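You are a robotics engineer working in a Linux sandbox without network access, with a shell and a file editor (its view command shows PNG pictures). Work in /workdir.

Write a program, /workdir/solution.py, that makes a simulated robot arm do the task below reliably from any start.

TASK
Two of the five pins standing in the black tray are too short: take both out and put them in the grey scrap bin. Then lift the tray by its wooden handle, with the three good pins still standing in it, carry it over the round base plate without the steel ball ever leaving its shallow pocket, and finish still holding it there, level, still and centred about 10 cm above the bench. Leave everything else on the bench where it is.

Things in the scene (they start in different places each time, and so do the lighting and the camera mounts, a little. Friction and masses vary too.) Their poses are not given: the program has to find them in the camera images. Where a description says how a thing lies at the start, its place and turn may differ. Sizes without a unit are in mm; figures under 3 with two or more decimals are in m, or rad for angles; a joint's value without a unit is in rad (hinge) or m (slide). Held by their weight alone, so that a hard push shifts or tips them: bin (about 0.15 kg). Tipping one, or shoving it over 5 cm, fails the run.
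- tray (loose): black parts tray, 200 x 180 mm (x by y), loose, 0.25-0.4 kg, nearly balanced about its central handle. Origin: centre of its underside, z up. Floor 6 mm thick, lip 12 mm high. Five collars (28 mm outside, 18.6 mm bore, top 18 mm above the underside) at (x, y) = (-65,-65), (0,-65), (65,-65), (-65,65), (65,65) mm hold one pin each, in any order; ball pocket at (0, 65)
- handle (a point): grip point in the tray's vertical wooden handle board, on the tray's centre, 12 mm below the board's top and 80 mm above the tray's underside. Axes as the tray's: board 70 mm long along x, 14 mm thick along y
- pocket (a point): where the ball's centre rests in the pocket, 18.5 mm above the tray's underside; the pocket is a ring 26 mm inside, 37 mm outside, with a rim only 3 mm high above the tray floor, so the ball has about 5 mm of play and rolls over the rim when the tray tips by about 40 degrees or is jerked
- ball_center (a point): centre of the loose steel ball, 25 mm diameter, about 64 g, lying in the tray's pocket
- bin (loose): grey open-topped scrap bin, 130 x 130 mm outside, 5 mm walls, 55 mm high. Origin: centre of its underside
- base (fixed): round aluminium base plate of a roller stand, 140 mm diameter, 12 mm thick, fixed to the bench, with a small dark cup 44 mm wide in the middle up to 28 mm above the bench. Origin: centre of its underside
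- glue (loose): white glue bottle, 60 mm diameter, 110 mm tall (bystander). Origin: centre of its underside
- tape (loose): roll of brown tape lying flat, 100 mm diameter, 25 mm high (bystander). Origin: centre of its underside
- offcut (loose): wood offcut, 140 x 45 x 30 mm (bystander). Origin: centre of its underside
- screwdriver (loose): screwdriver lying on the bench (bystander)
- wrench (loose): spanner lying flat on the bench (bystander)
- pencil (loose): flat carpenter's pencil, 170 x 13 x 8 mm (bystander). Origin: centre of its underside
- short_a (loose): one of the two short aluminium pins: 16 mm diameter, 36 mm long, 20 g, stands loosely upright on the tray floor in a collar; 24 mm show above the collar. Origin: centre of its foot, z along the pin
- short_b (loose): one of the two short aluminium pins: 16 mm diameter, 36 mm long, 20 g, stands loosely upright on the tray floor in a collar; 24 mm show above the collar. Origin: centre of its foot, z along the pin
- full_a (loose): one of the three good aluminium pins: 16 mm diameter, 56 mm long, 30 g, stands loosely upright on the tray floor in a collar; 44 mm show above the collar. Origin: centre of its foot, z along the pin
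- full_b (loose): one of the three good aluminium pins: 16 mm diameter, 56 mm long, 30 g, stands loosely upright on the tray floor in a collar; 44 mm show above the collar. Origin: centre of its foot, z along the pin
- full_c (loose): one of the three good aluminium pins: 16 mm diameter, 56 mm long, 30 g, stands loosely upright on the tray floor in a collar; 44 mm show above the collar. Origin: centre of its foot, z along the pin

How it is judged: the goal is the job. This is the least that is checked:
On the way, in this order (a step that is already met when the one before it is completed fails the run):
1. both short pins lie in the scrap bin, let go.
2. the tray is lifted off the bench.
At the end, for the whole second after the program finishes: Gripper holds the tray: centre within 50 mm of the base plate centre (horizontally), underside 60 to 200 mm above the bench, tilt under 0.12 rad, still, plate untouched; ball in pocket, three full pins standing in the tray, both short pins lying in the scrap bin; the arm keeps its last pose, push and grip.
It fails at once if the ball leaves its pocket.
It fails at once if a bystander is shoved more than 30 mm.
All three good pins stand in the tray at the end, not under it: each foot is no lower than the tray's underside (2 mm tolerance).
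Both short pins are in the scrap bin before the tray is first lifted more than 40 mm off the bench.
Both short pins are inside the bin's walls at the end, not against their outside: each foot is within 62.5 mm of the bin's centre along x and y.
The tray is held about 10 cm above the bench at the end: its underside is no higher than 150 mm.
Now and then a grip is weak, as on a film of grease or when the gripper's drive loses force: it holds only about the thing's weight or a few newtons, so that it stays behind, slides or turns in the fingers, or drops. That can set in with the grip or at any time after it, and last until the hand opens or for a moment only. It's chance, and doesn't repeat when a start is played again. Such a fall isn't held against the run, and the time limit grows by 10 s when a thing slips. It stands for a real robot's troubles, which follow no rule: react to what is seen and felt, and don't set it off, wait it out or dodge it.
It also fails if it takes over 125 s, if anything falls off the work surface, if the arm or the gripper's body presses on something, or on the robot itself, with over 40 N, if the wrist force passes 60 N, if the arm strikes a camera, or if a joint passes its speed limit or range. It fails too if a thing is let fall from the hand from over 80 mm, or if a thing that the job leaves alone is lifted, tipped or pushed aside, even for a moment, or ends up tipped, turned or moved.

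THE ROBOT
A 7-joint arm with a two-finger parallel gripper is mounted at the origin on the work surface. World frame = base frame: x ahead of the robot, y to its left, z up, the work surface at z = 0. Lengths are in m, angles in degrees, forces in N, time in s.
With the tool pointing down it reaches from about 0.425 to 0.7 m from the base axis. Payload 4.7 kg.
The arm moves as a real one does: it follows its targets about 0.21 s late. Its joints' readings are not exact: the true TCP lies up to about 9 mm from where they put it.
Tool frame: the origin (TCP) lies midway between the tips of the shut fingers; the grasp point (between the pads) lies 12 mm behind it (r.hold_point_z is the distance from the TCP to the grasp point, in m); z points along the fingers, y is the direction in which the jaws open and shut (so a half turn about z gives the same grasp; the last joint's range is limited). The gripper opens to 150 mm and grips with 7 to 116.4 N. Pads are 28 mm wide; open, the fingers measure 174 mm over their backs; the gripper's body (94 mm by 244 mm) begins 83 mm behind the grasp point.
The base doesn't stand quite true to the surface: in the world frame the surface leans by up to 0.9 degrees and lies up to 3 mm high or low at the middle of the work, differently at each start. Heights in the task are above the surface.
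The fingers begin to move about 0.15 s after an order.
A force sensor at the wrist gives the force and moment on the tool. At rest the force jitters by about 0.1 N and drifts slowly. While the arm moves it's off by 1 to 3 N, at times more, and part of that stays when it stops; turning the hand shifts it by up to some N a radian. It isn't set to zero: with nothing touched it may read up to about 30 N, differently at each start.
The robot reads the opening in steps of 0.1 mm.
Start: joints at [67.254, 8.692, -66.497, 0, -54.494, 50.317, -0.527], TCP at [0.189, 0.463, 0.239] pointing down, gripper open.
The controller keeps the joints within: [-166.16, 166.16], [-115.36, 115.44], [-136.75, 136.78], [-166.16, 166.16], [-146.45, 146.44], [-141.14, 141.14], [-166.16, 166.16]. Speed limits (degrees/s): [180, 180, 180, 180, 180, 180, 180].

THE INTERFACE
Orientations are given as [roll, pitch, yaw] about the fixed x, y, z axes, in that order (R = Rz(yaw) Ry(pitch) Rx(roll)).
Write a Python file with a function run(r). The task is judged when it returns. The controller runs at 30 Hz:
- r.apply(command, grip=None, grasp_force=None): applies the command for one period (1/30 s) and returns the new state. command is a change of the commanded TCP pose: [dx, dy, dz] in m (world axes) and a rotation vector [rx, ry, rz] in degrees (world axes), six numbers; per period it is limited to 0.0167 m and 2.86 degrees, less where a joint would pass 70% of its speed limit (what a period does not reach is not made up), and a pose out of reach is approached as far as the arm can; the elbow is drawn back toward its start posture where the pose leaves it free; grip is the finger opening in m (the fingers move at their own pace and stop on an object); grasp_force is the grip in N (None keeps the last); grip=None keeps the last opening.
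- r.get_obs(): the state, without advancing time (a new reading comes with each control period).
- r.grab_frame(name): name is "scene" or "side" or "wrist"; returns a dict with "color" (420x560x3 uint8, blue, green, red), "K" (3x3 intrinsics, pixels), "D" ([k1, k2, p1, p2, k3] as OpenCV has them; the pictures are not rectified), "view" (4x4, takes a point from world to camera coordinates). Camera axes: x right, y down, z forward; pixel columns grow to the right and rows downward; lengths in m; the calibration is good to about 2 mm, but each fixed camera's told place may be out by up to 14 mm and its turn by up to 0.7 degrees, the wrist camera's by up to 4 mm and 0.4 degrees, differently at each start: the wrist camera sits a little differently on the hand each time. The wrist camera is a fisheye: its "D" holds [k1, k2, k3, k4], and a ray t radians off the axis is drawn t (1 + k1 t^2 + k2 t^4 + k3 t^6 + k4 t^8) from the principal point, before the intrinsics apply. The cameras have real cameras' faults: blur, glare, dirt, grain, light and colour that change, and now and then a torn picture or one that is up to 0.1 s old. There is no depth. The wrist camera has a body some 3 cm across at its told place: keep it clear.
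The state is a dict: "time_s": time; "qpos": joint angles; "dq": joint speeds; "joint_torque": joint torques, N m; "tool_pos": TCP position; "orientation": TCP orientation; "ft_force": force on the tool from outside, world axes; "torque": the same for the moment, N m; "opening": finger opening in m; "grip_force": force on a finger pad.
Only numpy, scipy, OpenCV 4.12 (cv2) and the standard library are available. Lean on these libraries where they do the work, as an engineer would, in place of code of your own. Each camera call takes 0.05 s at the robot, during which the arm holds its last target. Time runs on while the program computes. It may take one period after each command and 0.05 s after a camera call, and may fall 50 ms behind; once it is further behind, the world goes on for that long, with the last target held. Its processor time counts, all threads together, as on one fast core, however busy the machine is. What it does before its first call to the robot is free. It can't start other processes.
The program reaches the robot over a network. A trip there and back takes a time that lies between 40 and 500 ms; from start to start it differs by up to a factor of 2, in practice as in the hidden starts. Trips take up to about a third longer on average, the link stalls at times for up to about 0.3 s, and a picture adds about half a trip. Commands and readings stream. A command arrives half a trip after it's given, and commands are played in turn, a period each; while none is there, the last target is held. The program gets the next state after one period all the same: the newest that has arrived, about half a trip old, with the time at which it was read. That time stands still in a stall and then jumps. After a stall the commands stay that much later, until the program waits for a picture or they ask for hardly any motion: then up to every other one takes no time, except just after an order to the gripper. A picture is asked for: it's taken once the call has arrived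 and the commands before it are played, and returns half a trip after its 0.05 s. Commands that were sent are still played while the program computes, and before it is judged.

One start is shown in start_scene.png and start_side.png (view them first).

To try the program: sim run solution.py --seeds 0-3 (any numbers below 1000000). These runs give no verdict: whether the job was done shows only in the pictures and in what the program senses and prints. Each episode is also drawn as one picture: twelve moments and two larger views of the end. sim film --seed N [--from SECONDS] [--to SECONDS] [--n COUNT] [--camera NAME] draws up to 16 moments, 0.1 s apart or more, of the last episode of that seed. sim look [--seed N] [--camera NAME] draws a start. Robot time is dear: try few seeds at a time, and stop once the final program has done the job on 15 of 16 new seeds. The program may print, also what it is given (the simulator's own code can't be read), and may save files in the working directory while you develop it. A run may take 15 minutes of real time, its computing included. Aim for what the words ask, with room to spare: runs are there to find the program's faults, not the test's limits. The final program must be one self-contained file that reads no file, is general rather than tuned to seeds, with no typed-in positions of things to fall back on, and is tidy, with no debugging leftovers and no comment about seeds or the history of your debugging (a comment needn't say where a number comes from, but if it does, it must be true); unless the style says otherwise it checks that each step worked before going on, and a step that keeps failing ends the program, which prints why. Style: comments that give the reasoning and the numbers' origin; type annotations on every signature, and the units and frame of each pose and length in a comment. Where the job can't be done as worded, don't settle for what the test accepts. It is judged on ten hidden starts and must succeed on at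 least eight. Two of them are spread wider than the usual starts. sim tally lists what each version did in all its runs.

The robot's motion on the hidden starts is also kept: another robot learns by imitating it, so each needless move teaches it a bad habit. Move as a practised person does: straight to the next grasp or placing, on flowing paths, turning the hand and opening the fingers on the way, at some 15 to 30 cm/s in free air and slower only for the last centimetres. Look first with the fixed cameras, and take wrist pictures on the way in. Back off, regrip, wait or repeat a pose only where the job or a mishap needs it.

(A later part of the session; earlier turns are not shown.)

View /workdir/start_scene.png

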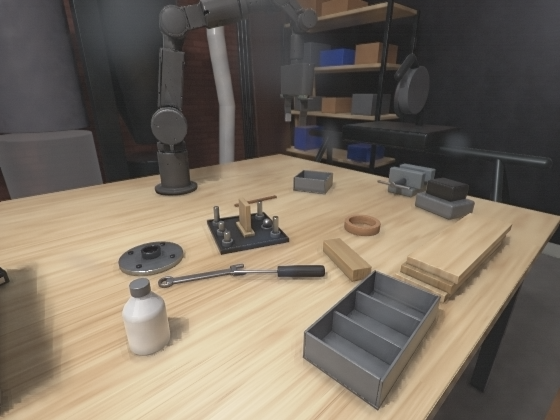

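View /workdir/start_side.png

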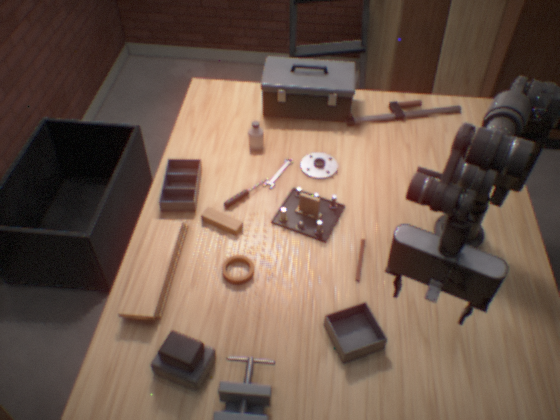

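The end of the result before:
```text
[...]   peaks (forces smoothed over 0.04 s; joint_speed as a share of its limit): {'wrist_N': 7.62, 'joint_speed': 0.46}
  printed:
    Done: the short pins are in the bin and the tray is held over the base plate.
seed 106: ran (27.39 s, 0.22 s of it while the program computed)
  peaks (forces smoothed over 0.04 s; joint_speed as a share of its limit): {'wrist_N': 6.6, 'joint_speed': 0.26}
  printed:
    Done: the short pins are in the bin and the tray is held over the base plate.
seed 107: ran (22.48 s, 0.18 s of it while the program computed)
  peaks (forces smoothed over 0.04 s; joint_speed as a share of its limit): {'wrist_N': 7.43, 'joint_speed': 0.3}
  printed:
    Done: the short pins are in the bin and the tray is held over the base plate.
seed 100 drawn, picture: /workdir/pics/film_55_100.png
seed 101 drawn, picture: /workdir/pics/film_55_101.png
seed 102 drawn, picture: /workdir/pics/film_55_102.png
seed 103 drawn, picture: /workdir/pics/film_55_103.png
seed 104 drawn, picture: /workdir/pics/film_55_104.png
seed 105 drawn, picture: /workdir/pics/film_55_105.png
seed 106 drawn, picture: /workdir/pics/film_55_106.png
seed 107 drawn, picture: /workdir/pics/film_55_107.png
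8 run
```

```bash
cd /workdir; cat > ends.py <<'E'
import sys,cv2,numpy as np
o=[]
for p in sys.argv[1:]:
    im=cv2.imread(p);a=im[675+140:675+290,225:375];b=im[675+60:675+450,600+170:600+470]
    t=np.hstack([cv2.resize(a,(330,780*330//780),interpolation=cv2.INTER_CUBIC)]);t=np.vstack([t,np.zeros((780-330,330,3),'uint8')])
    t=np.hstack([t,cv2.resize(b,(600,780),interpolation=cv2.INTER_CUBIC)]);cv2.putText(t,p[-7:-4],(10,380),0,1,(0,255,0),2);o.append((255*(t/255)**.8).astype('uint8'))
for k in range(0,len(o),4): cv2.imwrite('e%d.png'%(k//4),np.vstack([np.hstack(o[k:k+2]),np.hstack(o[k+2:k+4])]))
E
python ends.py pics/film_55_10[0-7].png
```

View /workdir/e0.png

View /workdir/e1.png

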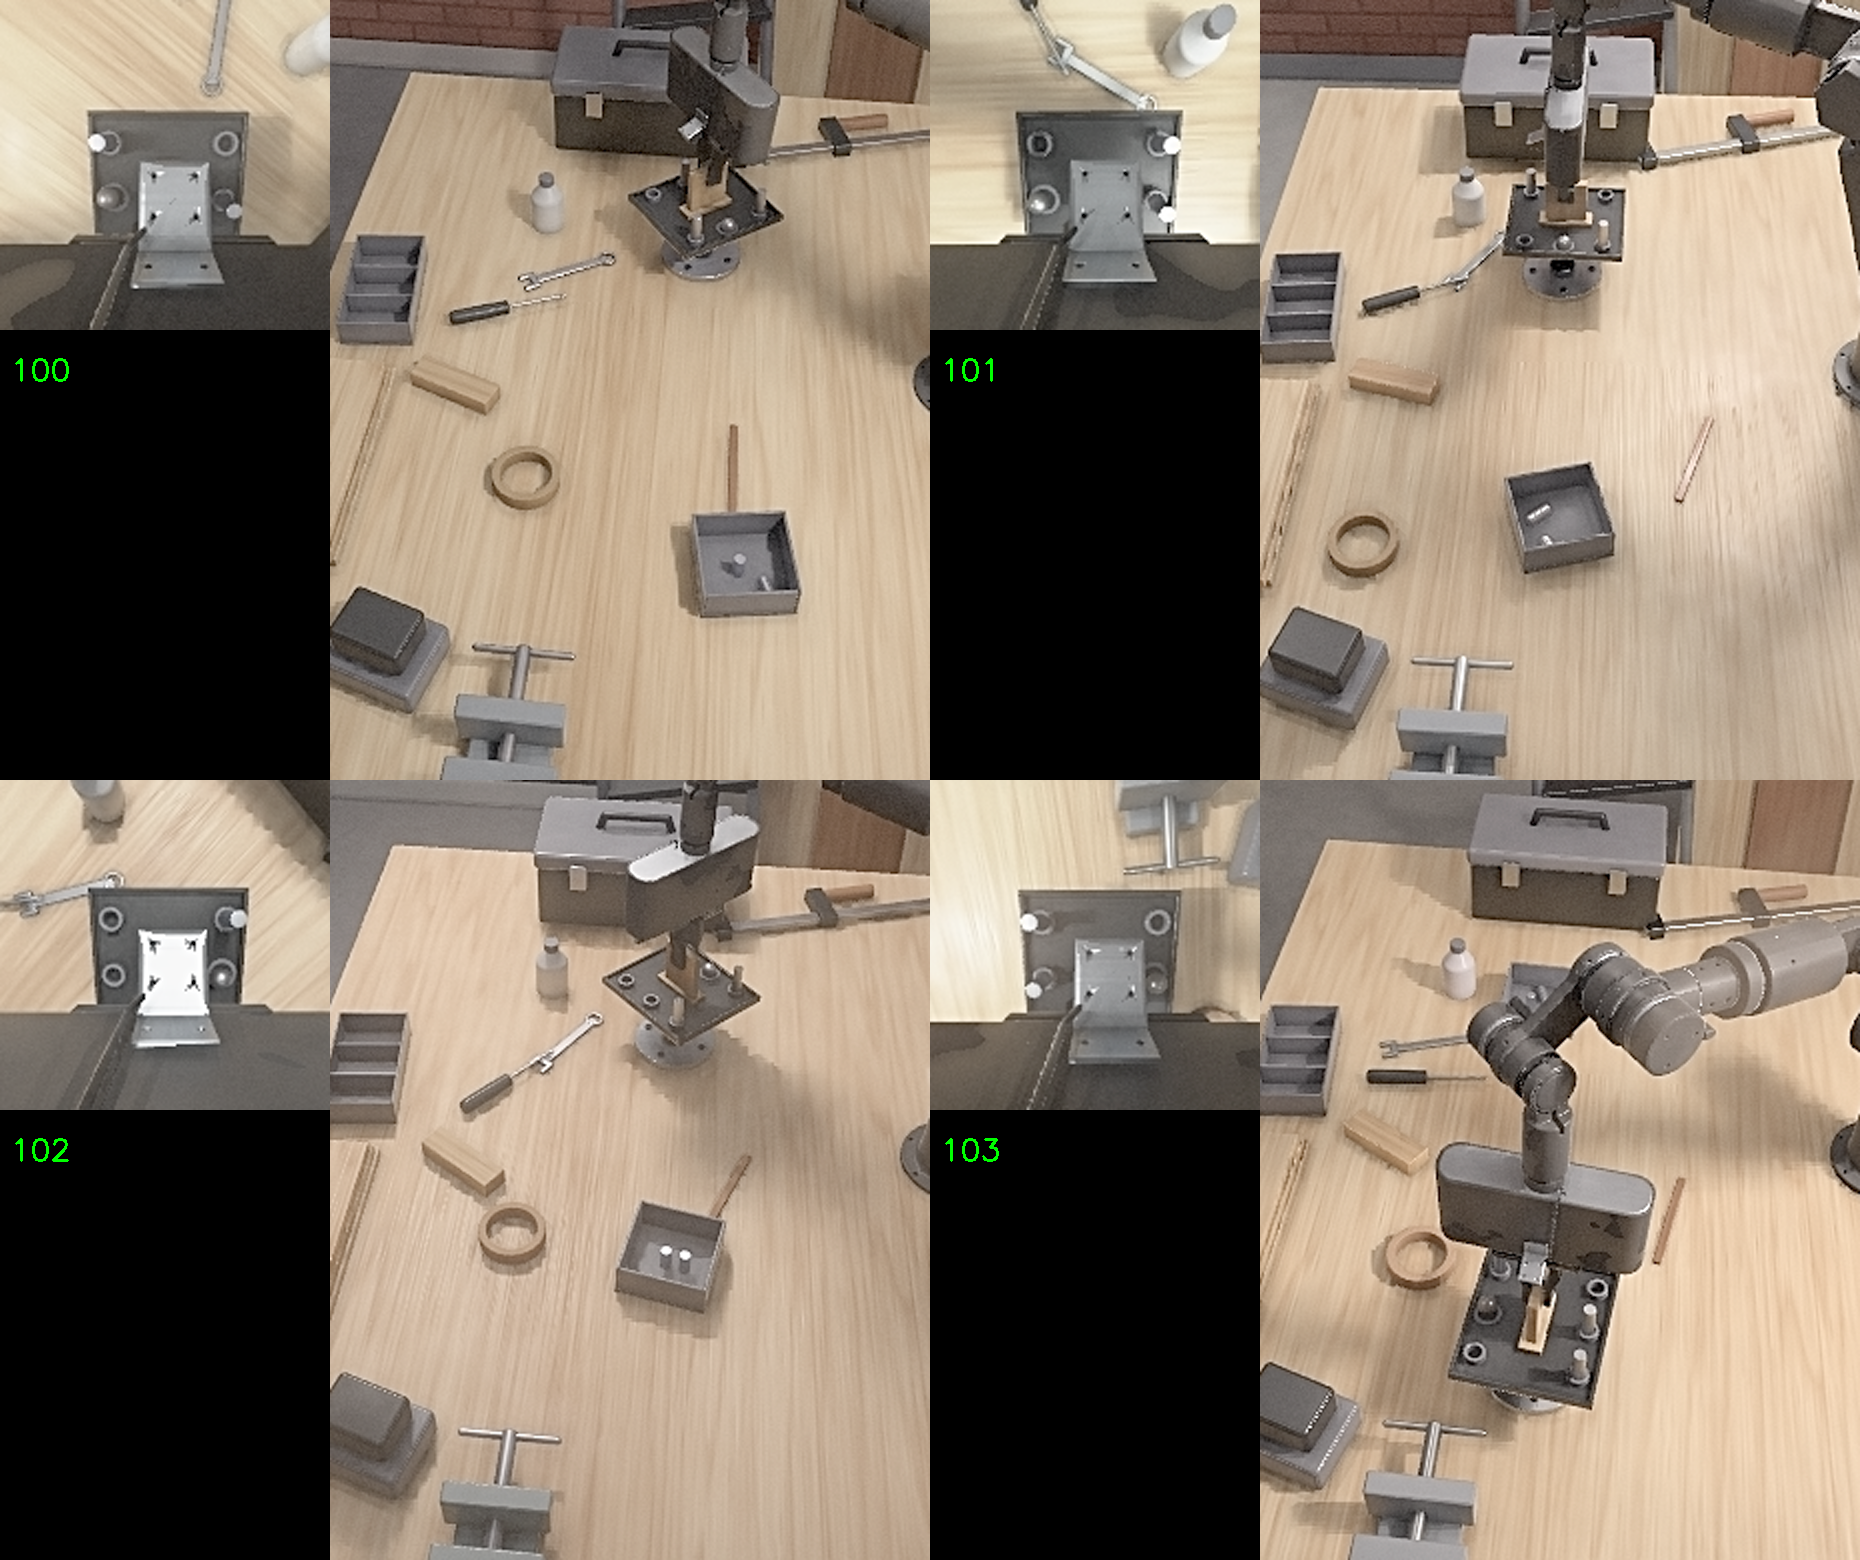

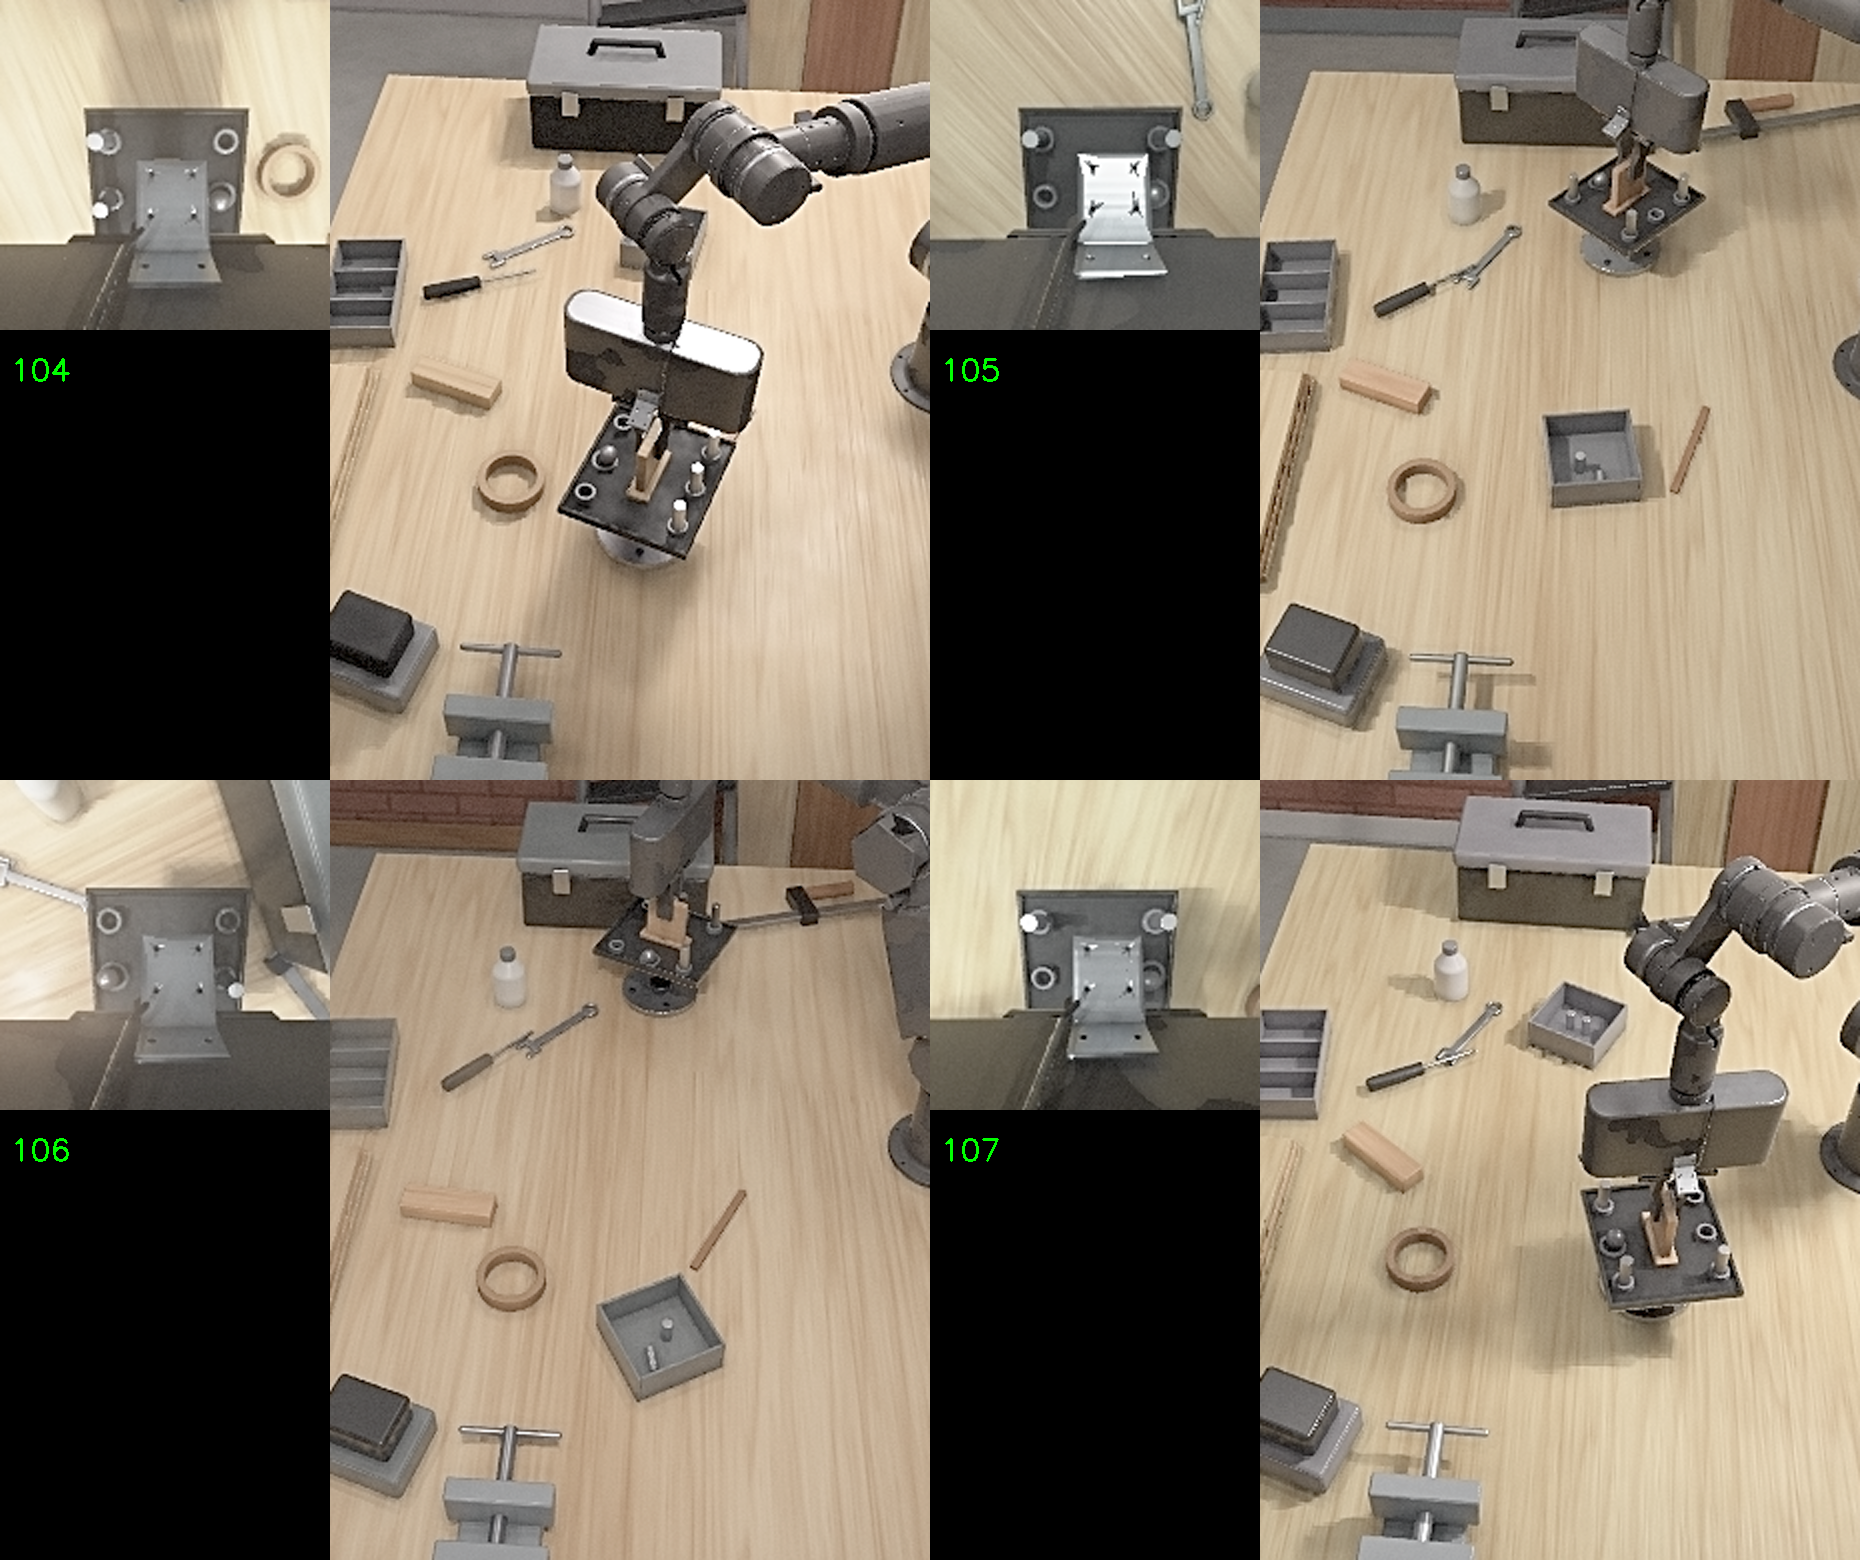

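```bash
cd /workdir && md5sum solution.py && sim run solution.py --seeds 108-115 2>&1 | tail -120
```

```bash
cd /workdir && cat solution.py
```

```text
5c90fe017edc1140591b1684390224de  solution.py
seed 108: ran (22.64 s, 0.17 s of it while the program computed)
  peaks (forces smoothed over 0.04 s; joint_speed as a share of its limit): {'wrist_N': 6.72, 'joint_speed': 0.37}
  printed:
    Done: the short pins are in the bin and the tray is held over the base plate.
seed 109: ran (25.18 s, 0.18 s of it while the program computed)
  peaks (forces smoothed over 0.04 s; joint_speed as a share of its limit): {'wrist_N': 21.56, 'joint_speed': 0.33}
  printed:
    Done: the short pins are in the bin and the tray is held over the base plate.
seed 110: ran (23.13 s, 0.23 s of it while the program computed)
  peaks (forces smoothed over 0.04 s; joint_speed as a share of its limit): {'wrist_N': 6.97, 'joint_speed': 0.4}
  printed:
    Done: the short pins are in the bin and the tray is held over the base plate.
seed 111: ran (25.37 s, 0.23 s of it while the program computed)
  peaks (forces smoothed over 0.04 s; joint_speed as a share of its limit): {'wrist_N': 6.69, 'joint_speed': 0.25}
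  printed:
    Done: the short pins are in the bin and the tray is held over the base plate.
seed 112: ran (24.5 s, 0.17 s of it while the program computed)
  peaks (forces smoothed over 0.04 s; joint_speed as a share of its limit): {'wrist_N': 7.03, 'joint_speed': 0.28}
  printed:
    Done: the short pins are in the bin and the tray is held over the base plate.
seed 113: ran (30.31 s, 0.22 s of it while the program computed)
  peaks (forces smoothed over 0.04 s; joint_speed as a share of its limit): {'wrist_N': 24.79, 'joint_speed': 0.24}
  printed:
    At 19.3 s the grip lost its force.
    Done: the short pins are in the bin and the tray is held over the base plate.
seed 114: ran (24.36 s, 0.23 s of it while the program computed)
  peaks (forces smoothed over 0.04 s; joint_speed as a share of its limit): {'wrist_N': 7.85, 'joint_speed': 0.23}
  printed:
    Done: the short pins are in the bin and the tray is held over the base plate.
seed 115: ran (24.27 s, 0.17 s of it while the program computed)
  peaks (forces smoothed over 0.04 s; joint_speed as a share of its limit): {'wrist_N': 6.68, 'joint_speed': 0.43}
  printed:
    Done: the short pins are in the bin and the tray is held over the base plate.
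seed 108 drawn, picture: /workdir/pics/film_63_108.png
seed 109 drawn, picture: /workdir/pics/film_63_109.png
seed 110 drawn, picture: /workdir/pics/film_63_110.png
seed 111 drawn, picture: /workdir/pics/film_63_111.png
seed 112 drawn, picture: /workdir/pics/film_63_112.png
seed 113 drawn, picture: /workdir/pics/film_63_113.png
seed 114 drawn, picture: /workdir/pics/film_63_114.png
seed 115 drawn, picture: /workdir/pics/film_63_115.png
8 run
```

```text
"""Put the two short pins in the scrap bin, then hold the tray level over the base plate.

Things are found by matching their known edges to the pictures: roughly in the fixed cameras, then
exactly in a wrist picture taken on the way to each grasp. The wrist camera is first calibrated on the
fingertips, so what it measures is relative to the hand and the arm's own error largely drops out.

Lengths are in m, angles in rad, forces in N and times in s, unless a comment says otherwise.
A "pose" is [x, y, z, roll, pitch, yaw] of a thing's own frame in the world frame. The hand points down;
its "heading" is the world direction, about z, of the side that carries the camera (tool -x), and the
jaws close across it. A "station" is [x, y, z, heading] of the TCP in the world frame.
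"""
from __future__ import annotations

import copy
import itertools
from dataclasses import dataclass
from typing import Any, Callable, Iterable, Optional, Sequence

import cv2
import numpy as np
from scipy import ndimage
from scipy.optimize import least_squares
from scipy.spatial.distance import cdist
from scipy.spatial.transform import Rotation

Array = np.ndarray
Edges = tuple[Array, Array]  # points (n, 3) in m and their unit tangents (n, 3), in a thing's own frame
Shape = Callable[[Array], Edges]  # the edges that show from an eye point (m, the thing's own frame)
Layout = tuple[int, tuple[int, int]]  # the slot of the ball, and the slots of the two short pins

# Sizes from the task (m, each in the thing's own frame; heights above its underside).
TRAY_HALF = np.array([0.100, 0.090])
TRAY_FLOOR, TRAY_LIP, COLLAR_TOP, COLLAR_RADIUS = 0.006, 0.012, 0.018, 0.014
HANDLE_HALF, HANDLE_TOP = np.array([0.035, 0.007]), 0.092
# Five collars and the pocket. The outline looks the same after a half turn, so either middle slot may hold the ball.
SLOTS = 0.065 * np.array([[-1, -1], [0, -1], [1, -1], [-1, 1], [0, 1], [1, 1]])
MIDDLE_SLOTS = (1, 4)
PIN_RADIUS, SHORT_LENGTH, FULL_LENGTH = 0.008, 0.036, 0.056
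POCKET_RADIUS, BALL_TOP = 0.0185, 0.031
BIN_HALF, BIN_WALL, BIN_HEIGHT = 0.065, 0.005, 0.055
BASE_RADIUS, BASE_HEIGHT, CUP_RADIUS, CUP_HEIGHT = 0.070, 0.012, 0.022, 0.028
GLUE_RADIUS, GLUE_HEIGHT = 0.030, 0.110
CLUTTER_HEIGHT = 0.030  # the offcut, the tallest bystander but for the glue
# Not in the task (m): the bottle's shape as judged from pictures, and the toolbox's height as found by touch.
GLUE_SHOULDER, CAP_FOOT, CAP_RADIUS = 0.072, 0.096, 0.015
BULKY_HEIGHT = 0.155  # taken for anything large and unknown

# The robot (m, rad); from the task unless noted.
PERIOD = 1 / 30
START = np.array([0.189, 0.463, 0.239, np.radians(67.8)])  # station; heading = joint 1 - joint 7
WRIST_RANGE = np.radians(150)  # heading against the arm's bearing: joint 7's 166 degrees less a reserve
REACH = (0.40, 0.70)  # from the base axis, for stations that are free to choose; tried inwards to 0.35
FULL_REACH = 0.755  # tried on the robot: at carrying height the arm is straight at 0.77
# Footprints are rectangles about the TCP: [ahead, behind, to either side] of the heading.
BODY = np.array([0.080, 0.047, 0.122])  # the gripper's body; ahead, its camera bracket as sized from pictures
BODY_RISE = 0.083  # the lowest parts of the body above the TCP, the bracket and the finger slides, from pictures
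# Pixels of the wrist picture that the hand can cover at openings up to 40 mm, traced from pictures.
HAND_IN_PICTURE = np.array([[0, 232], [180, 238], [236, 238], [240, 218], [257, 218], [257, 176], [335, 176],
                            [335, 218], [350, 218], [354, 238], [400, 236], [560, 228], [560, 420], [0, 420]])
RANGE_SCALE = 0.991  # touching the handle showed that the wrist camera puts the tray 3 mm in 340 too far away

# Grasps (m, N).
OPENING = 0.038  # 11 mm of room each side of a pin, and 16 mm between a finger's back and the next pin
FINGERS = np.array([0.014, 0.014, OPENING / 2 + 0.022])  # footprint; they bow out to about 22 mm behind the pads
HELD_TRAY = TRAY_HALF[[0, 0, 1]]  # footprint
PIN_GRASP = 0.026  # TCP above the tray's underside: 8 mm over the collar, 16 mm of the pin in the pads
PIN_HANG = PIN_GRASP - TRAY_FLOOR  # a held pin's foot below the TCP
HANDLE_GRASP = 0.064  # TCP above the tray's underside: the whole pad is on the board, around the grip point
PIN_FORCE, TRAY_FORCE = 20.0, 70.0  # the tray needs more, so that its imbalance cannot turn it in the pads
RELEASE_GAP = 0.022  # a pin's foot above the bin's floor: clear of a pin that lies there already
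HOLD_HEIGHT = 0.105  # the tray's underside at the end: 10 cm, erring upwards because the bench may lean
LOOK_HEIGHT = 0.135  # TCP above the bench for wrist pictures: clear of the handle and of the glue
CLEARANCE = 0.015  # kept above and beside everything that is passed
BUMP_FORCE = 20.0  # well over the force sensor's error in motion, well under the 60 N limit
TRIES = 4  # of any one step


class Failure(Exception):
    """The job cannot go on; the message says why."""


class Mishap(Exception):
    """A move was broken off because the hand lost its load or ran into something."""


# ---------------------------------------------------------------- geometry

def pose_matrix(pose: Array) -> Array:
    """The 4x4 transform from a thing's own frame to the frame its pose is given in."""
    matrix = np.eye(4)
    matrix[:3, :3] = Rotation.from_euler("xyz", pose[3:]).as_matrix()
    matrix[:3, 3] = pose[:3]
    return matrix


def transform(matrix: Array, points: Array) -> Array:
    """Points (..., 3) carried through a 4x4 transform."""
    return points @ matrix[:3, :3].T + matrix[:3, 3]


def tool_matrix(state: dict[str, Any]) -> Array:
    """Tool frame to world frame, by the robot's readings."""
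    return pose_matrix(np.r_[state["tool_pos"], np.radians(state["orientation"])])


def hand_rotation(heading: float) -> Rotation:
    """The world orientation of the tool pointing down at a heading."""
    return Rotation.from_euler("xyz", [np.pi, 0.0, heading + np.pi])


def along_across(offsets: Array, heading: Array | float) -> Array:
    """Horizontal world offsets (..., 2) as their parts along a heading and to its left."""
    cos, sin = np.cos(heading), np.sin(heading)
    return np.stack([offsets[..., 0] * cos + offsets[..., 1] * sin, offsets[..., 1] * cos - offsets[..., 0] * sin], -1)


def gaps(stations: Array, footprint: Array, points: Array) -> Array:
    """Horizontal distances (station, point) from a footprint at each station to world points."""
    ahead, behind, aside = footprint
    local = along_across(points[None, :, :2] - stations[:, None, :2], stations[:, None, 3])
    return np.linalg.norm(local - np.clip(local, [-behind, -aside], [ahead, aside]), axis=-1)


def wrist_allows(stations: Array) -> Array:
    """Whether the last joint can give each station's heading."""
    return np.abs(stations[..., 3] - np.arctan2(stations[..., 1], stations[..., 0])) < WRIST_RANGE


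def grid(*ticks: Iterable[float]) -> Array:
    """Every combination of the ticks, one per row."""
    return np.stack(np.meshgrid(*ticks, indexing="ij"), -1).reshape(-1, len(ticks))


def span(reach: float, step: float) -> Array:
    """Ticks from -reach to reach, with zero in the middle."""
    return np.arange(-round(reach / step), round(reach / step) + 1) * step


# ---------------------------------------------------------------- edge models (m, each thing's own frame)

def join(parts: Sequence[Edges]) -> Edges:
    """Several runs of edge points as one."""
    return np.vstack([points for points, _ in parts]), np.vstack([tangents for _, tangents in parts])


def line(start: Sequence[float], end: Sequence[float], count: int) -> Edges:
    """Points spread along a straight edge."""
    run = np.subtract(end, start)
    share = (np.arange(count)[:, None] + 0.5) / count
    return np.asarray(start) + share * run, np.tile(run / np.linalg.norm(run), (count, 1))


def circle(centre: Sequence[float], radius: float, count: int) -> Edges:
    """Points spread around a level circle."""
    angle = np.arange(count) * 2 * np.pi / count
    cos, sin, zero = np.cos(angle), np.sin(angle), np.zeros(count)
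    return np.asarray(centre) + radius * np.c_[cos, sin, zero], np.c_[-sin, cos, zero]


def box_sides(half: Array, eye: Array) -> list[tuple[Array, Array, bool]]:
    """The four sides of an upright box: both ends (x, y), and whether the side faces the eye."""
    corners = np.array([[1, -1], [1, 1], [-1, 1], [-1, -1]]) * half
    facing = [eye[0] > half[0], eye[1] > half[1], eye[0] < -half[0], eye[1] < -half[1]]
    return [(corners[i], corners[(i + 1) % 4], facing[i]) for i in range(4)]


def tray_shape(eye: Array) -> Edges:
    """The outlines of the tray and of its handle."""
    parts = [line([*a, 0.0 if near else TRAY_LIP], [*b, 0.0 if near else TRAY_LIP], 14)
             for a, b, near in box_sides(TRAY_HALF, eye)]
    sides = box_sides(HANDLE_HALF, eye)
    for i, (a, b, near) in enumerate(sides):
        if not near:
            parts.append(line([*a, HANDLE_TOP], [*b, HANDLE_TOP], 6 if i % 2 else 2))
        if near != sides[i - 1][2]:
            parts.append(line([*a, HANDLE_TOP / 2], [*a, HANDLE_TOP], 3))
    return join(parts)


def loaded_tray(pins: dict[int, float]) -> Shape:
    """The tray with the tops of its pins (slot: length). Unlike the outline, the tops have no shadow beside them."""
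    tops = [circle([*SLOTS[slot], TRAY_FLOOR + length], PIN_RADIUS, 12) for slot, length in pins.items()]
    return lambda eye: join([tray_shape(eye), *tops])


def hanging_tray(ball: int, pivot: float) -> Shape:
    """The tray's outline, collars and pocket, with the origin moved up the handle to the height `pivot`.

    The pins are left out, for they may lean once the tray has moved.
    """
    rings = [circle([*xy, TRAY_FLOOR + 0.003], POCKET_RADIUS, 14) if slot == ball
             else circle([*xy, COLLAR_TOP], COLLAR_RADIUS, 14) for slot, xy in enumerate(SLOTS)]

    def edges(eye: Array) -> Edges:
        points, tangents = join([tray_shape(eye + [0, 0, pivot]), *rings])
        return points - [0, 0, pivot], tangents

    return edges


def bin_shape(eye: Array) -> Edges:
    """The bin's rim, and the foot and ends of the walls that face the eye."""
    sides = box_sides(np.full(2, BIN_HALF), eye)
    parts = []
    for i, (a, b, near) in enumerate(sides):
        inset = 1 - 0.5 * BIN_WALL / BIN_HALF if near else 1.0
        parts.append(line([*(a * inset), BIN_HEIGHT], [*(b * inset), BIN_HEIGHT], 9))
        if near:
            parts.append(line([*a, 0.0], [*b, 0.0], 9))
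        if near != sides[i - 1][2]:
            parts.append(line([*a, 0.0], [*a, BIN_HEIGHT], 3))
    return join(parts)


def drum(radius: float, low: float, high: float, eye: Array, count: int) -> Edges:
    """The outline of a flat upright cylinder: its foot on the near side, its top on the far side."""
    points, tangents = circle([0.0, 0.0, high], radius, count)
    points[points[:, :2] @ eye[:2] > radius ** 2, 2] = low
    return points, tangents


def flanks(radius: float, low: float, high: float, eye: Array, count: int) -> Edges:
    """The two straight lines in the outline of an upright cylinder."""
    side = radius * np.array([-eye[1], eye[0]]) / np.hypot(eye[0], eye[1])
    return join([line([*xy, low], [*xy, high], count) for xy in (side, -side)])


def base_shape(eye: Array) -> Edges:
    """The base plate and its cup. The plate's thin near side blurs into one edge at half its height."""
    return join([drum(BASE_RADIUS, BASE_HEIGHT / 2, BASE_HEIGHT, eye, 40),
                 drum(CUP_RADIUS, BASE_HEIGHT, CUP_HEIGHT, eye, 14)])


def glue_shape(eye: Array) -> Edges:
    """The bottle's foot, its flanks up to the shoulder, and its cap."""
    foot, tangents = circle([0.0, 0.0, 0.0], GLUE_RADIUS, 16)
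    near = foot[:, :2] @ eye[:2] > 0
    return join([(foot[near], tangents[near]), flanks(GLUE_RADIUS, 0.0, GLUE_SHOULDER, eye, 8),
                 drum(CAP_RADIUS, CAP_FOOT, GLUE_HEIGHT, eye, 10), flanks(CAP_RADIUS, CAP_FOOT, GLUE_HEIGHT, eye, 2)])


def lying_pin(eye: Array) -> Edges:
    """A short pin on its side along x, origin at its centre: its two flanks and the outer half of each end."""
    across = np.cross([1.0, 0.0, 0.0], eye)
    across /= np.linalg.norm(across)
    parts = []
    for s in (-1, 1):
        end = np.array([s * SHORT_LENGTH / 2, 0.0, 0.0])
        parts.append(line(s * PIN_RADIUS * across - 0.9 * end, s * PIN_RADIUS * across + 0.9 * end, 7))
        outward = np.cross(across, [1.0, 0.0, 0.0]) * (-1 if s * eye[0] > SHORT_LENGTH / 2 else 1)
        angle = np.linspace(-0.8, 0.8, 5)[:, None]
        parts.append((end + PIN_RADIUS * (np.cos(angle) * outward + np.sin(angle) * across),
                      np.cos(angle) * across - np.sin(angle) * outward))
    return join(parts)


def standing_pin(eye: Array) -> Edges:
    """A short pin on its foot, origin at its centre: its top, its flanks and the near side of its foot."""
    half = SHORT_LENGTH / 2
    foot, tangents = circle([0.0, 0.0, -half], PIN_RADIUS, 10)
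    near = foot[:, :2] @ eye[:2] > 0
    return join([circle([0.0, 0.0, half], PIN_RADIUS, 12), (foot[near], tangents[near]),
                 flanks(PIN_RADIUS, -half, half, eye, 4)])


def finger_shape(opening: float) -> Shape:
    """The fingers' outline from the wrist camera, in the tool frame; sizes as fitted to wrist pictures."""
    parts = []
    for s in (-1, 1):
        pad, back, x = s * (opening / 2 + 0.0004), s * (opening / 2 + 0.0104), 0.013
        parts += [line([-x, pad + s * 0.001, 0], [-x, back - s * 0.001, 0], 4),
                  line([-x + 0.002, pad, 0], [x - 0.002, pad, 0], 8),
                  line([x, pad, -0.003], [x, pad, -0.015], 4),
                  line([-x, back, -0.002], [-x, back, -0.031], 6),
                  line([-x, back, -0.031], [-x, back + s * 0.007, -0.051], 8)]
    return lambda eye: join(parts)


# ---------------------------------------------------------------- pictures

def sample(image: Array, pixels: Array) -> Array:
    """Bilinear look-up at pixels (a, b, 2); zero outside the picture."""
    return cv2.remap(image, np.ascontiguousarray(pixels, np.float32), None, cv2.INTER_LINEAR)


class View:
    """One picture with its camera. It works on logarithms, so that contrast does not depend on the light."""

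    def __init__(self, frame: dict[str, Any], from_world: Array, fisheye: bool, mask_hand: bool) -> None:
        self.K, self.D = np.asarray(frame["K"], float), np.asarray(frame["D"], float)
        self.from_world, self.fisheye = from_world, fisheye
        self.eye = np.linalg.inv(from_world)[:3, 3]
        # 20 grey levels are added so that the grain of dark parts is not blown up.
        logs = np.log(cv2.GaussianBlur(frame["color"].astype(np.float32), (0, 0), 0.7) + 20.0)
        self.light = cv2.transform(logs, np.full((1, 3), 1 / 3))
        self.blueness = cv2.GaussianBlur(logs[..., 0] - logs[..., 2], (0, 0), 0.7)  # tells grey from wood
        self.layers = cv2.merge([self.light, 1.5 * self.blueness])
< truncated lines 298-925 >
...r picture."""
        view, tile = view.without(self.obstacles(True), self.bench), 0.048
        offsets = grid(span(radius, tile), span(radius, tile))
        matches = []
        for place in around[:2] + offsets[np.linalg.norm(offsets, axis=1) <= radius]:
            for shape, height, turns in ((lying_pin, PIN_RADIUS, np.arange(12) * np.pi / 12),
                                         (standing_pin, SHORT_LENGTH / 2, [0.0])):
                guess = np.r_[place, self.ground(place) + height, 0, 0, 0]
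                matches.append((*view.search(shape, guess, 0.026, 0.002, turns), shape, height))
        best, found = 0.3, None
        for _, pose, shape, height in sorted(matches, key=lambda match: -match[0])[:8]:
            pose[2] = self.ground(pose[:2]) + height
            score, pose = view.search(shape, pose, 0.005, 0.001, span(0.2, 0.05))
            before = max(old.search(shape, pose, 0.006, 0.0015)[0] for old in (self.start_view, *self.album))
            # A pin scores about 0.7; parts of the tools and of the tape come to 0.6.
            if score > 0.6 and score - before > best and not self.over_bin(pose, 0.0):
                best, found = score - before, (shape, pose)
        return found

    def ground(self, place: Array) -> float:
        """World height of what a pin would lie on at a world x, y: the tray's floor or the bench."""
        in_tray = (np.abs(along_across(place - self.tray[:2], self.tray[5])) < TRAY_HALF).all()
        return self.bench + (TRAY_FLOOR if in_tray else 0.0)

    def still_in_collar(self, view: View, slot: int) -> bool:
        """Whether a short pin's top shows over a slot, up to 6 mm aside, for it may lean."""
        top = view.eye + (self.short_top(slot) - view.eye) / RANGE_SCALE
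        shifts = grid(span(0.006, 0.001), span(0.006, 0.001), [0.0])
        # An empty collar's bore is a disc as well, but no lighter than the tray's floor.
        bare_floor = self.on_tray(grid([-0.07, 0.07], span(0.03, 0.01), [TRAY_FLOOR]))
        floor = sample(view.light, view.project(bare_floor)[None])
        lighter = sample(view.light, view.project(top + shifts)[None])[0] > np.median(floor) + 0.2
        return bool((view.disc_scores(top, shifts) * lighter).max() > 0.4)

    def look_around(self, place: Array, avoid: list[Array]) -> View:
        """A wrist picture of the bench around a world point, from somewhere not yet in `avoid`."""
        stations = self.lookouts(place)
        around = np.vstack([circle([*place[:2], self.bench], radius, 12)[0] for radius in (0.03, 0.08)])
        cost = self.detour(stations, place, None) + 2.0 * (1 - self.visible(stations, around).mean(axis=1))
        cost += 10 * (cdist(stations[:, :2], self.bulky[:, :2]) < 0.1).any(axis=1)
        for station in avoid:
            cost += np.linalg.norm(stations[:, :2] - station[:2], axis=1) < 0.12
        avoid.append(stations[np.argmin(cost)])
        self.move(avoid[-1])
        return self.wrist_view()

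    def stray_grasp(self, view: View, shape: Shape, pose: Array) -> tuple[Array, float]:
        """The station and opening for a loose pin with the barest ground under the fingers and room for the body."""
        if shape is lying_pin:  # by its flanks or by its ends, the fingertips 4 mm above the ground
            options = [(pose[5] + k * np.pi / 2, SHORT_LENGTH if k % 2 else 2 * PIN_RADIUS) for k in range(-6, 7)]
            height = pose[2] - 0.004
        else:
            options = [(self.arm.station[3] + turn, 2 * PIN_RADIUS) for turn in span(np.pi / 2, np.pi / 6)]
            height = pose[2]
        things = self.obstacles(True)
        tall = np.vstack([things, np.c_[self.bulky[:, :2], np.tile([CELL, BULKY_HEIGHT], (len(self.bulky), 1))]])
        above_body = self.bench + tall[:, 3] - height - BODY_RISE
        busy = np.linalg.norm(view.direction, axis=2)
        choices = []
        for (heading, width), offset in itertools.product(options, (0.0, -0.007, 0.007)):
            placing = pose_matrix(np.r_[pose[:2], height - 0.004, 0, 0, heading])
            station = np.r_[transform(placing, np.array([offset, 0, 0.004])), heading]
            reach = width / 2 + np.linspace(0.006, 0.021, 6)  # an open finger stands 9 to 21 mm off the pin
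            ground = grid(offset + span(0.015, 0.003), np.r_[-reach, reach], [0.0])
            cost = float(sample(busy, view.project(transform(placing, ground))[None]).mean())
            cost += 0.03 * abs(heading - self.arm.station[3]) + 5 * abs(offset) + 4 * (width - 2 * PIN_RADIUS)
            fingertips = np.array([0.014, 0.014, width / 2 + 0.021])
            # Most of the body is 1 cm higher than its lowest parts, so that much overlap is only a risk.
            overlap = max(0.0, (above_body * (gaps(station[None], BODY, tall)[0] < tall[:, 2] + 0.005)).max())
            blocked = (overlap > 0.01 or not wrist_allows(station)
                       or (gaps(station[None], fingertips, things) < things[:, 2]).any())
            choices.append((cost + 100 * overlap + 10 * blocked, station, width + 0.018))
        cost, station, opening = min(choices, key=lambda choice: choice[0])
        if cost > 10 or np.hypot(*station[:2]) > FULL_REACH + 0.02:
            raise Failure("the fallen pin lies where the hand cannot get at it")
        return station, opening

    def fetch_stray(self, place: Array) -> bool:
        """Find and grip a pin that fell near a world point; False if it shows from none of three sides."""
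        tried: list[Array] = []
        last: Optional[Array] = None  # its pose in the picture before, from the same station
        for _ in range(3 * TRIES):
            view = self.look_around(place, tried) if last is None else self.wrist_view()
            found = self.spot_pin(view, place, 0.24 if last is None else 0.12)
            if found is None:
                if len(tried) == 3:
                    return False
                last = None
                continue
            shape, pose = found
            if last is not None and np.linalg.norm(pose[:2] - last[:2]) < 0.003:  # two pictures agree: it lies still
                station, self.arm.grip = self.stray_grasp(view, shape, pose)
                self.move(station)
                self.arm.close(PIN_FORCE)
                return True
            place, last = pose[:3], pose
            if np.linalg.norm(place[:2] - view.eye[:2]) > 0.2:  # too slanting a view to grasp by
                tried, last = [], None
        raise Failure("the fallen pin does not come to rest in view")

    def recover_pin(self) -> None:
        """Grip the pin that slipped again: in its collar if it stayed behind, or else where it came to rest."""
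        place, slot = self.arm.lost_at[:3], self.taken[-1]
        self.arm.grip = OPENING
        if np.linalg.norm(place[:2] - self.short_top(slot)[:2]) < 0.06:
            view = self.look_at_tray(self.short_top(slot), None, lambda: True)
            if self.still_in_collar(view, slot):
                self.grip_pin(slot)
                return
        if not self.fetch_stray(place):
            if np.linalg.norm(place[:2] - self.bin.pose[:2]) > 2 * BIN_HALF:
                raise Failure("a pin fell and cannot be found")
            print("A pin fell by the bin and is nowhere outside it, so it is taken to be inside.")
            self.arm.lost_at = None

    def scrap_pins(self) -> None:
        """Get both short pins into the bin, beginning with one that a mishap has left astray or in the fingers."""
        # A pin lost 3 cm inside the walls has fallen into the bin all the same.
        if self.arm.lost_at is not None and not self.over_bin(self.arm.lost_at, 0.03):
            self.recover_pin()
        if self.arm.holding and self.arm.grip == 0.0:
            self.bin_pin()
        elif not self.arm.holding:
            self.arm.grip = OPENING
        while len(self.taken) < 2:
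            self.pick_pin()
            self.bin_pin()

    # ---- the tray

    def handle_station(self) -> Array:
        """Where to grip the handle: of the half turns that the wrist allows here and over the base, the nearest."""
        headings = self.tray[5] + np.pi * np.arange(-3, 4)
        here, there = (np.c_[np.tile(point, (len(headings), 1)), headings]
                       for point in (self.on_tray([0, 0, HANDLE_GRASP]), self.base.pose[:3]))
        allowed = wrist_allows(here) & wrist_allows(there)
        return here[np.argmin(np.abs(headings - self.arm.station[3]) + 1e3 * ~allowed)]

    def carry_floor(self, stations: Array) -> Array:
        """Least TCP height at stations with the tray in the hand."""
        return self.floor(stations, HELD_TRAY, HANDLE_GRASP, False)

    def tray_slip(self, heading: float) -> Array:
        """How far the tray, gripped at a heading, has slid down (m) and swung about its y (rad) in the fingers.

        Between flat pads it can do little else. The picture is read in the frame that the tray would have
        without any slip, with its origin at the grasp point.
        """
        half_turn = np.pi * round((self.tray[5] - heading) / np.pi)
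        rise = self.robot.hold_point_z
        to_tool = np.diag([-1.0, 1.0, -1.0, 1.0]) @ pose_matrix(np.array([0, 0, rise, 0, 0, half_turn]))
        shape = hanging_tray(self.layout()[0], HANDLE_GRASP + rise)
        guesses = grid([0.0], [0.0], np.linspace(0.003, -0.021, 5), [0.0], span(0.24, 0.06), [0.0])
        for _ in range(TRIES):
            view = self.wrist_view(to_tool)
            _, pose = max((view.search(shape, guess, 0.006, 0.0015) for guess in guesses), key=lambda match: match[0])
            pose, share = view.fit(shape, pose, np.zeros(6), [0.003, 0.002, 0.01, 0.005, 0.06, 0.005])
            pose[:3] = view.eye + RANGE_SCALE * (pose[:3] - view.eye)
            self.arm.follow(self.arm.station[None], firmly=True)  # a fresh reading, in case it has gone meanwhile
            if share > 0.2:  # the hand hides about half of it
                return np.array([-pose[2], pose[4]])
        raise Failure("the wrist camera cannot make out the tray in the hand")

    def grip_tray(self) -> None:
        """Look at the tray on the way and grip its handle."""
        station = self.handle_station()
        self.look_at_tray(station, station[3], lambda: True)
        self.move(self.handle_station())
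        self.arm.close(TRAY_FORCE)

    def carry_tray(self) -> None:
        """Carry the gripped tray over the base plate and see that it hangs level and high enough."""
        start = self.arm.station
        goal = np.r_[self.base.pose[:2], self.bench + HOLD_HEIGHT + HANDLE_GRASP, start[3]]
        goal, _ = make_room(goal, HELD_TRAY, self.bulky_near(self.base), 0.03)  # 5 cm off centre is allowed
        goal[2] = max(goal[2], self.carry_floor(goal[None])[0])  # higher only where the glue is in the way
        self.arm.follow(route(start, goal, self.carry_floor, GENTLE), firmly=True)
        slip = self.tray_slip(start[3])
        slight = np.array([0.008, 0.06])  # beyond the picture's errors, and half the tilt that is allowed
        if (np.abs(slip) < slight).all():
            return
        print(f"The tray has slid {1000 * slip[0]:.0f} mm and swung {slip[1]:.2f} rad in the fingers.")
        # The hand makes up for a slip that has stopped, as long as a third of the pads is still on the board.
        if slip[0] < 0.018:
            yaw = self.tray[5] + goal[3] - start[3]
            self.arm.follow(self.arm.station + np.outer(progress(0.6, 0.4), [0, 0, max(slip[0], 0.0), 0]),
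                            lean=-slip[1] * np.array([-np.sin(yaw), np.cos(yaw), 0.0]), firmly=True)
            if (np.abs(self.tray_slip(start[3]) - slip) < slight / 2).all():
                return
        raise Mishap("the tray keeps slipping in the fingers")

    def set_down(self, start: Array) -> None:
        """Put the tray back at the station where it was gripped, the one place known to be clear, and let go."""
        on_board = HANDLE_TOP - HANDLE_GRASP  # the furthest it can have slid
        above = start + [0, 0, on_board + 0.004, 0]
        self.arm.follow(route(self.arm.station, above, lambda at: self.carry_floor(at) + on_board, GENTLE),
                        lean=np.zeros(3))
        # Shut fingers would hit the handle, so the readings must first show that it is still between them.
        self.arm.follow(np.tile(above, (round(0.7 / PERIOD), 1)))
        self.arm.force = PIN_FORCE  # light, so that the pads slide down the board if the tray lands early
        self.arm.follow(above + np.outer(progress(0.8, 0.4), start - above))
        self.arm.open()
        self.arm.dwell(0.5)

    def hold_tray(self) -> bool:
        """Bring the gripped tray to its place, gripping afresh if it slips; False if it left the fingers."""
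        start = self.arm.station
        for _ in range(TRIES):
            try:
                self.carry_tray()
                return True
            except Mishap as mishap:
                self.report(mishap)
            try:
                if self.arm.lost_at is None:
                    self.set_down(start)
            except Mishap as mishap:
                self.report(mishap)
                if self.arm.lost_at is None:
                    raise Failure("the tray cannot be set down") from mishap
            if self.arm.lost_at is not None:
                # It is below where it was lost, and has turned as the hand had.
                turn = (self.arm.lost_at[3] - start[3] + np.pi) % (2 * np.pi) - np.pi
                self.tray = np.r_[self.arm.lost_at[:2], self.bench, 0, 0, self.tray[5] + turn]
                self.arm.lost_at, self.arm.loss_is_news, self.arm.grip = None, False, OPENING
                return False
            self.arm.close(TRAY_FORCE)
        raise Failure("the grip on the tray keeps slipping")

    # ---- the whole job

    def report(self, mishap: Mishap) -> None:
        """Print a mishap with its time."""
        print(f"At {self.arm.state['time_s']:.1f} s {mishap}.")

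    def do(self) -> None:
        """Do what is still to be done, until the tray is held or mishaps keep coming.

        A release is confirmed on the way to the next look, so a pin that fell just short of the bin
        breaks off that move and is fetched first.
        """
        self.arm.grip = OPENING
        for _ in range(2 * TRIES):
            try:
                self.scrap_pins()
                self.grip_tray()
            except Mishap as mishap:
                self.report(mishap)
                continue
            if self.hold_tray():
                print("Done: the short pins are in the bin and the tray is held over the base plate.")
                return
        raise Failure("too many mishaps")


def run(r: Any) -> None:
    """Do the job, or print why it had to be given up."""
    try:
        Job(r).do()
    except Failure as reason:
        print(f"Stopped: {reason}")
```

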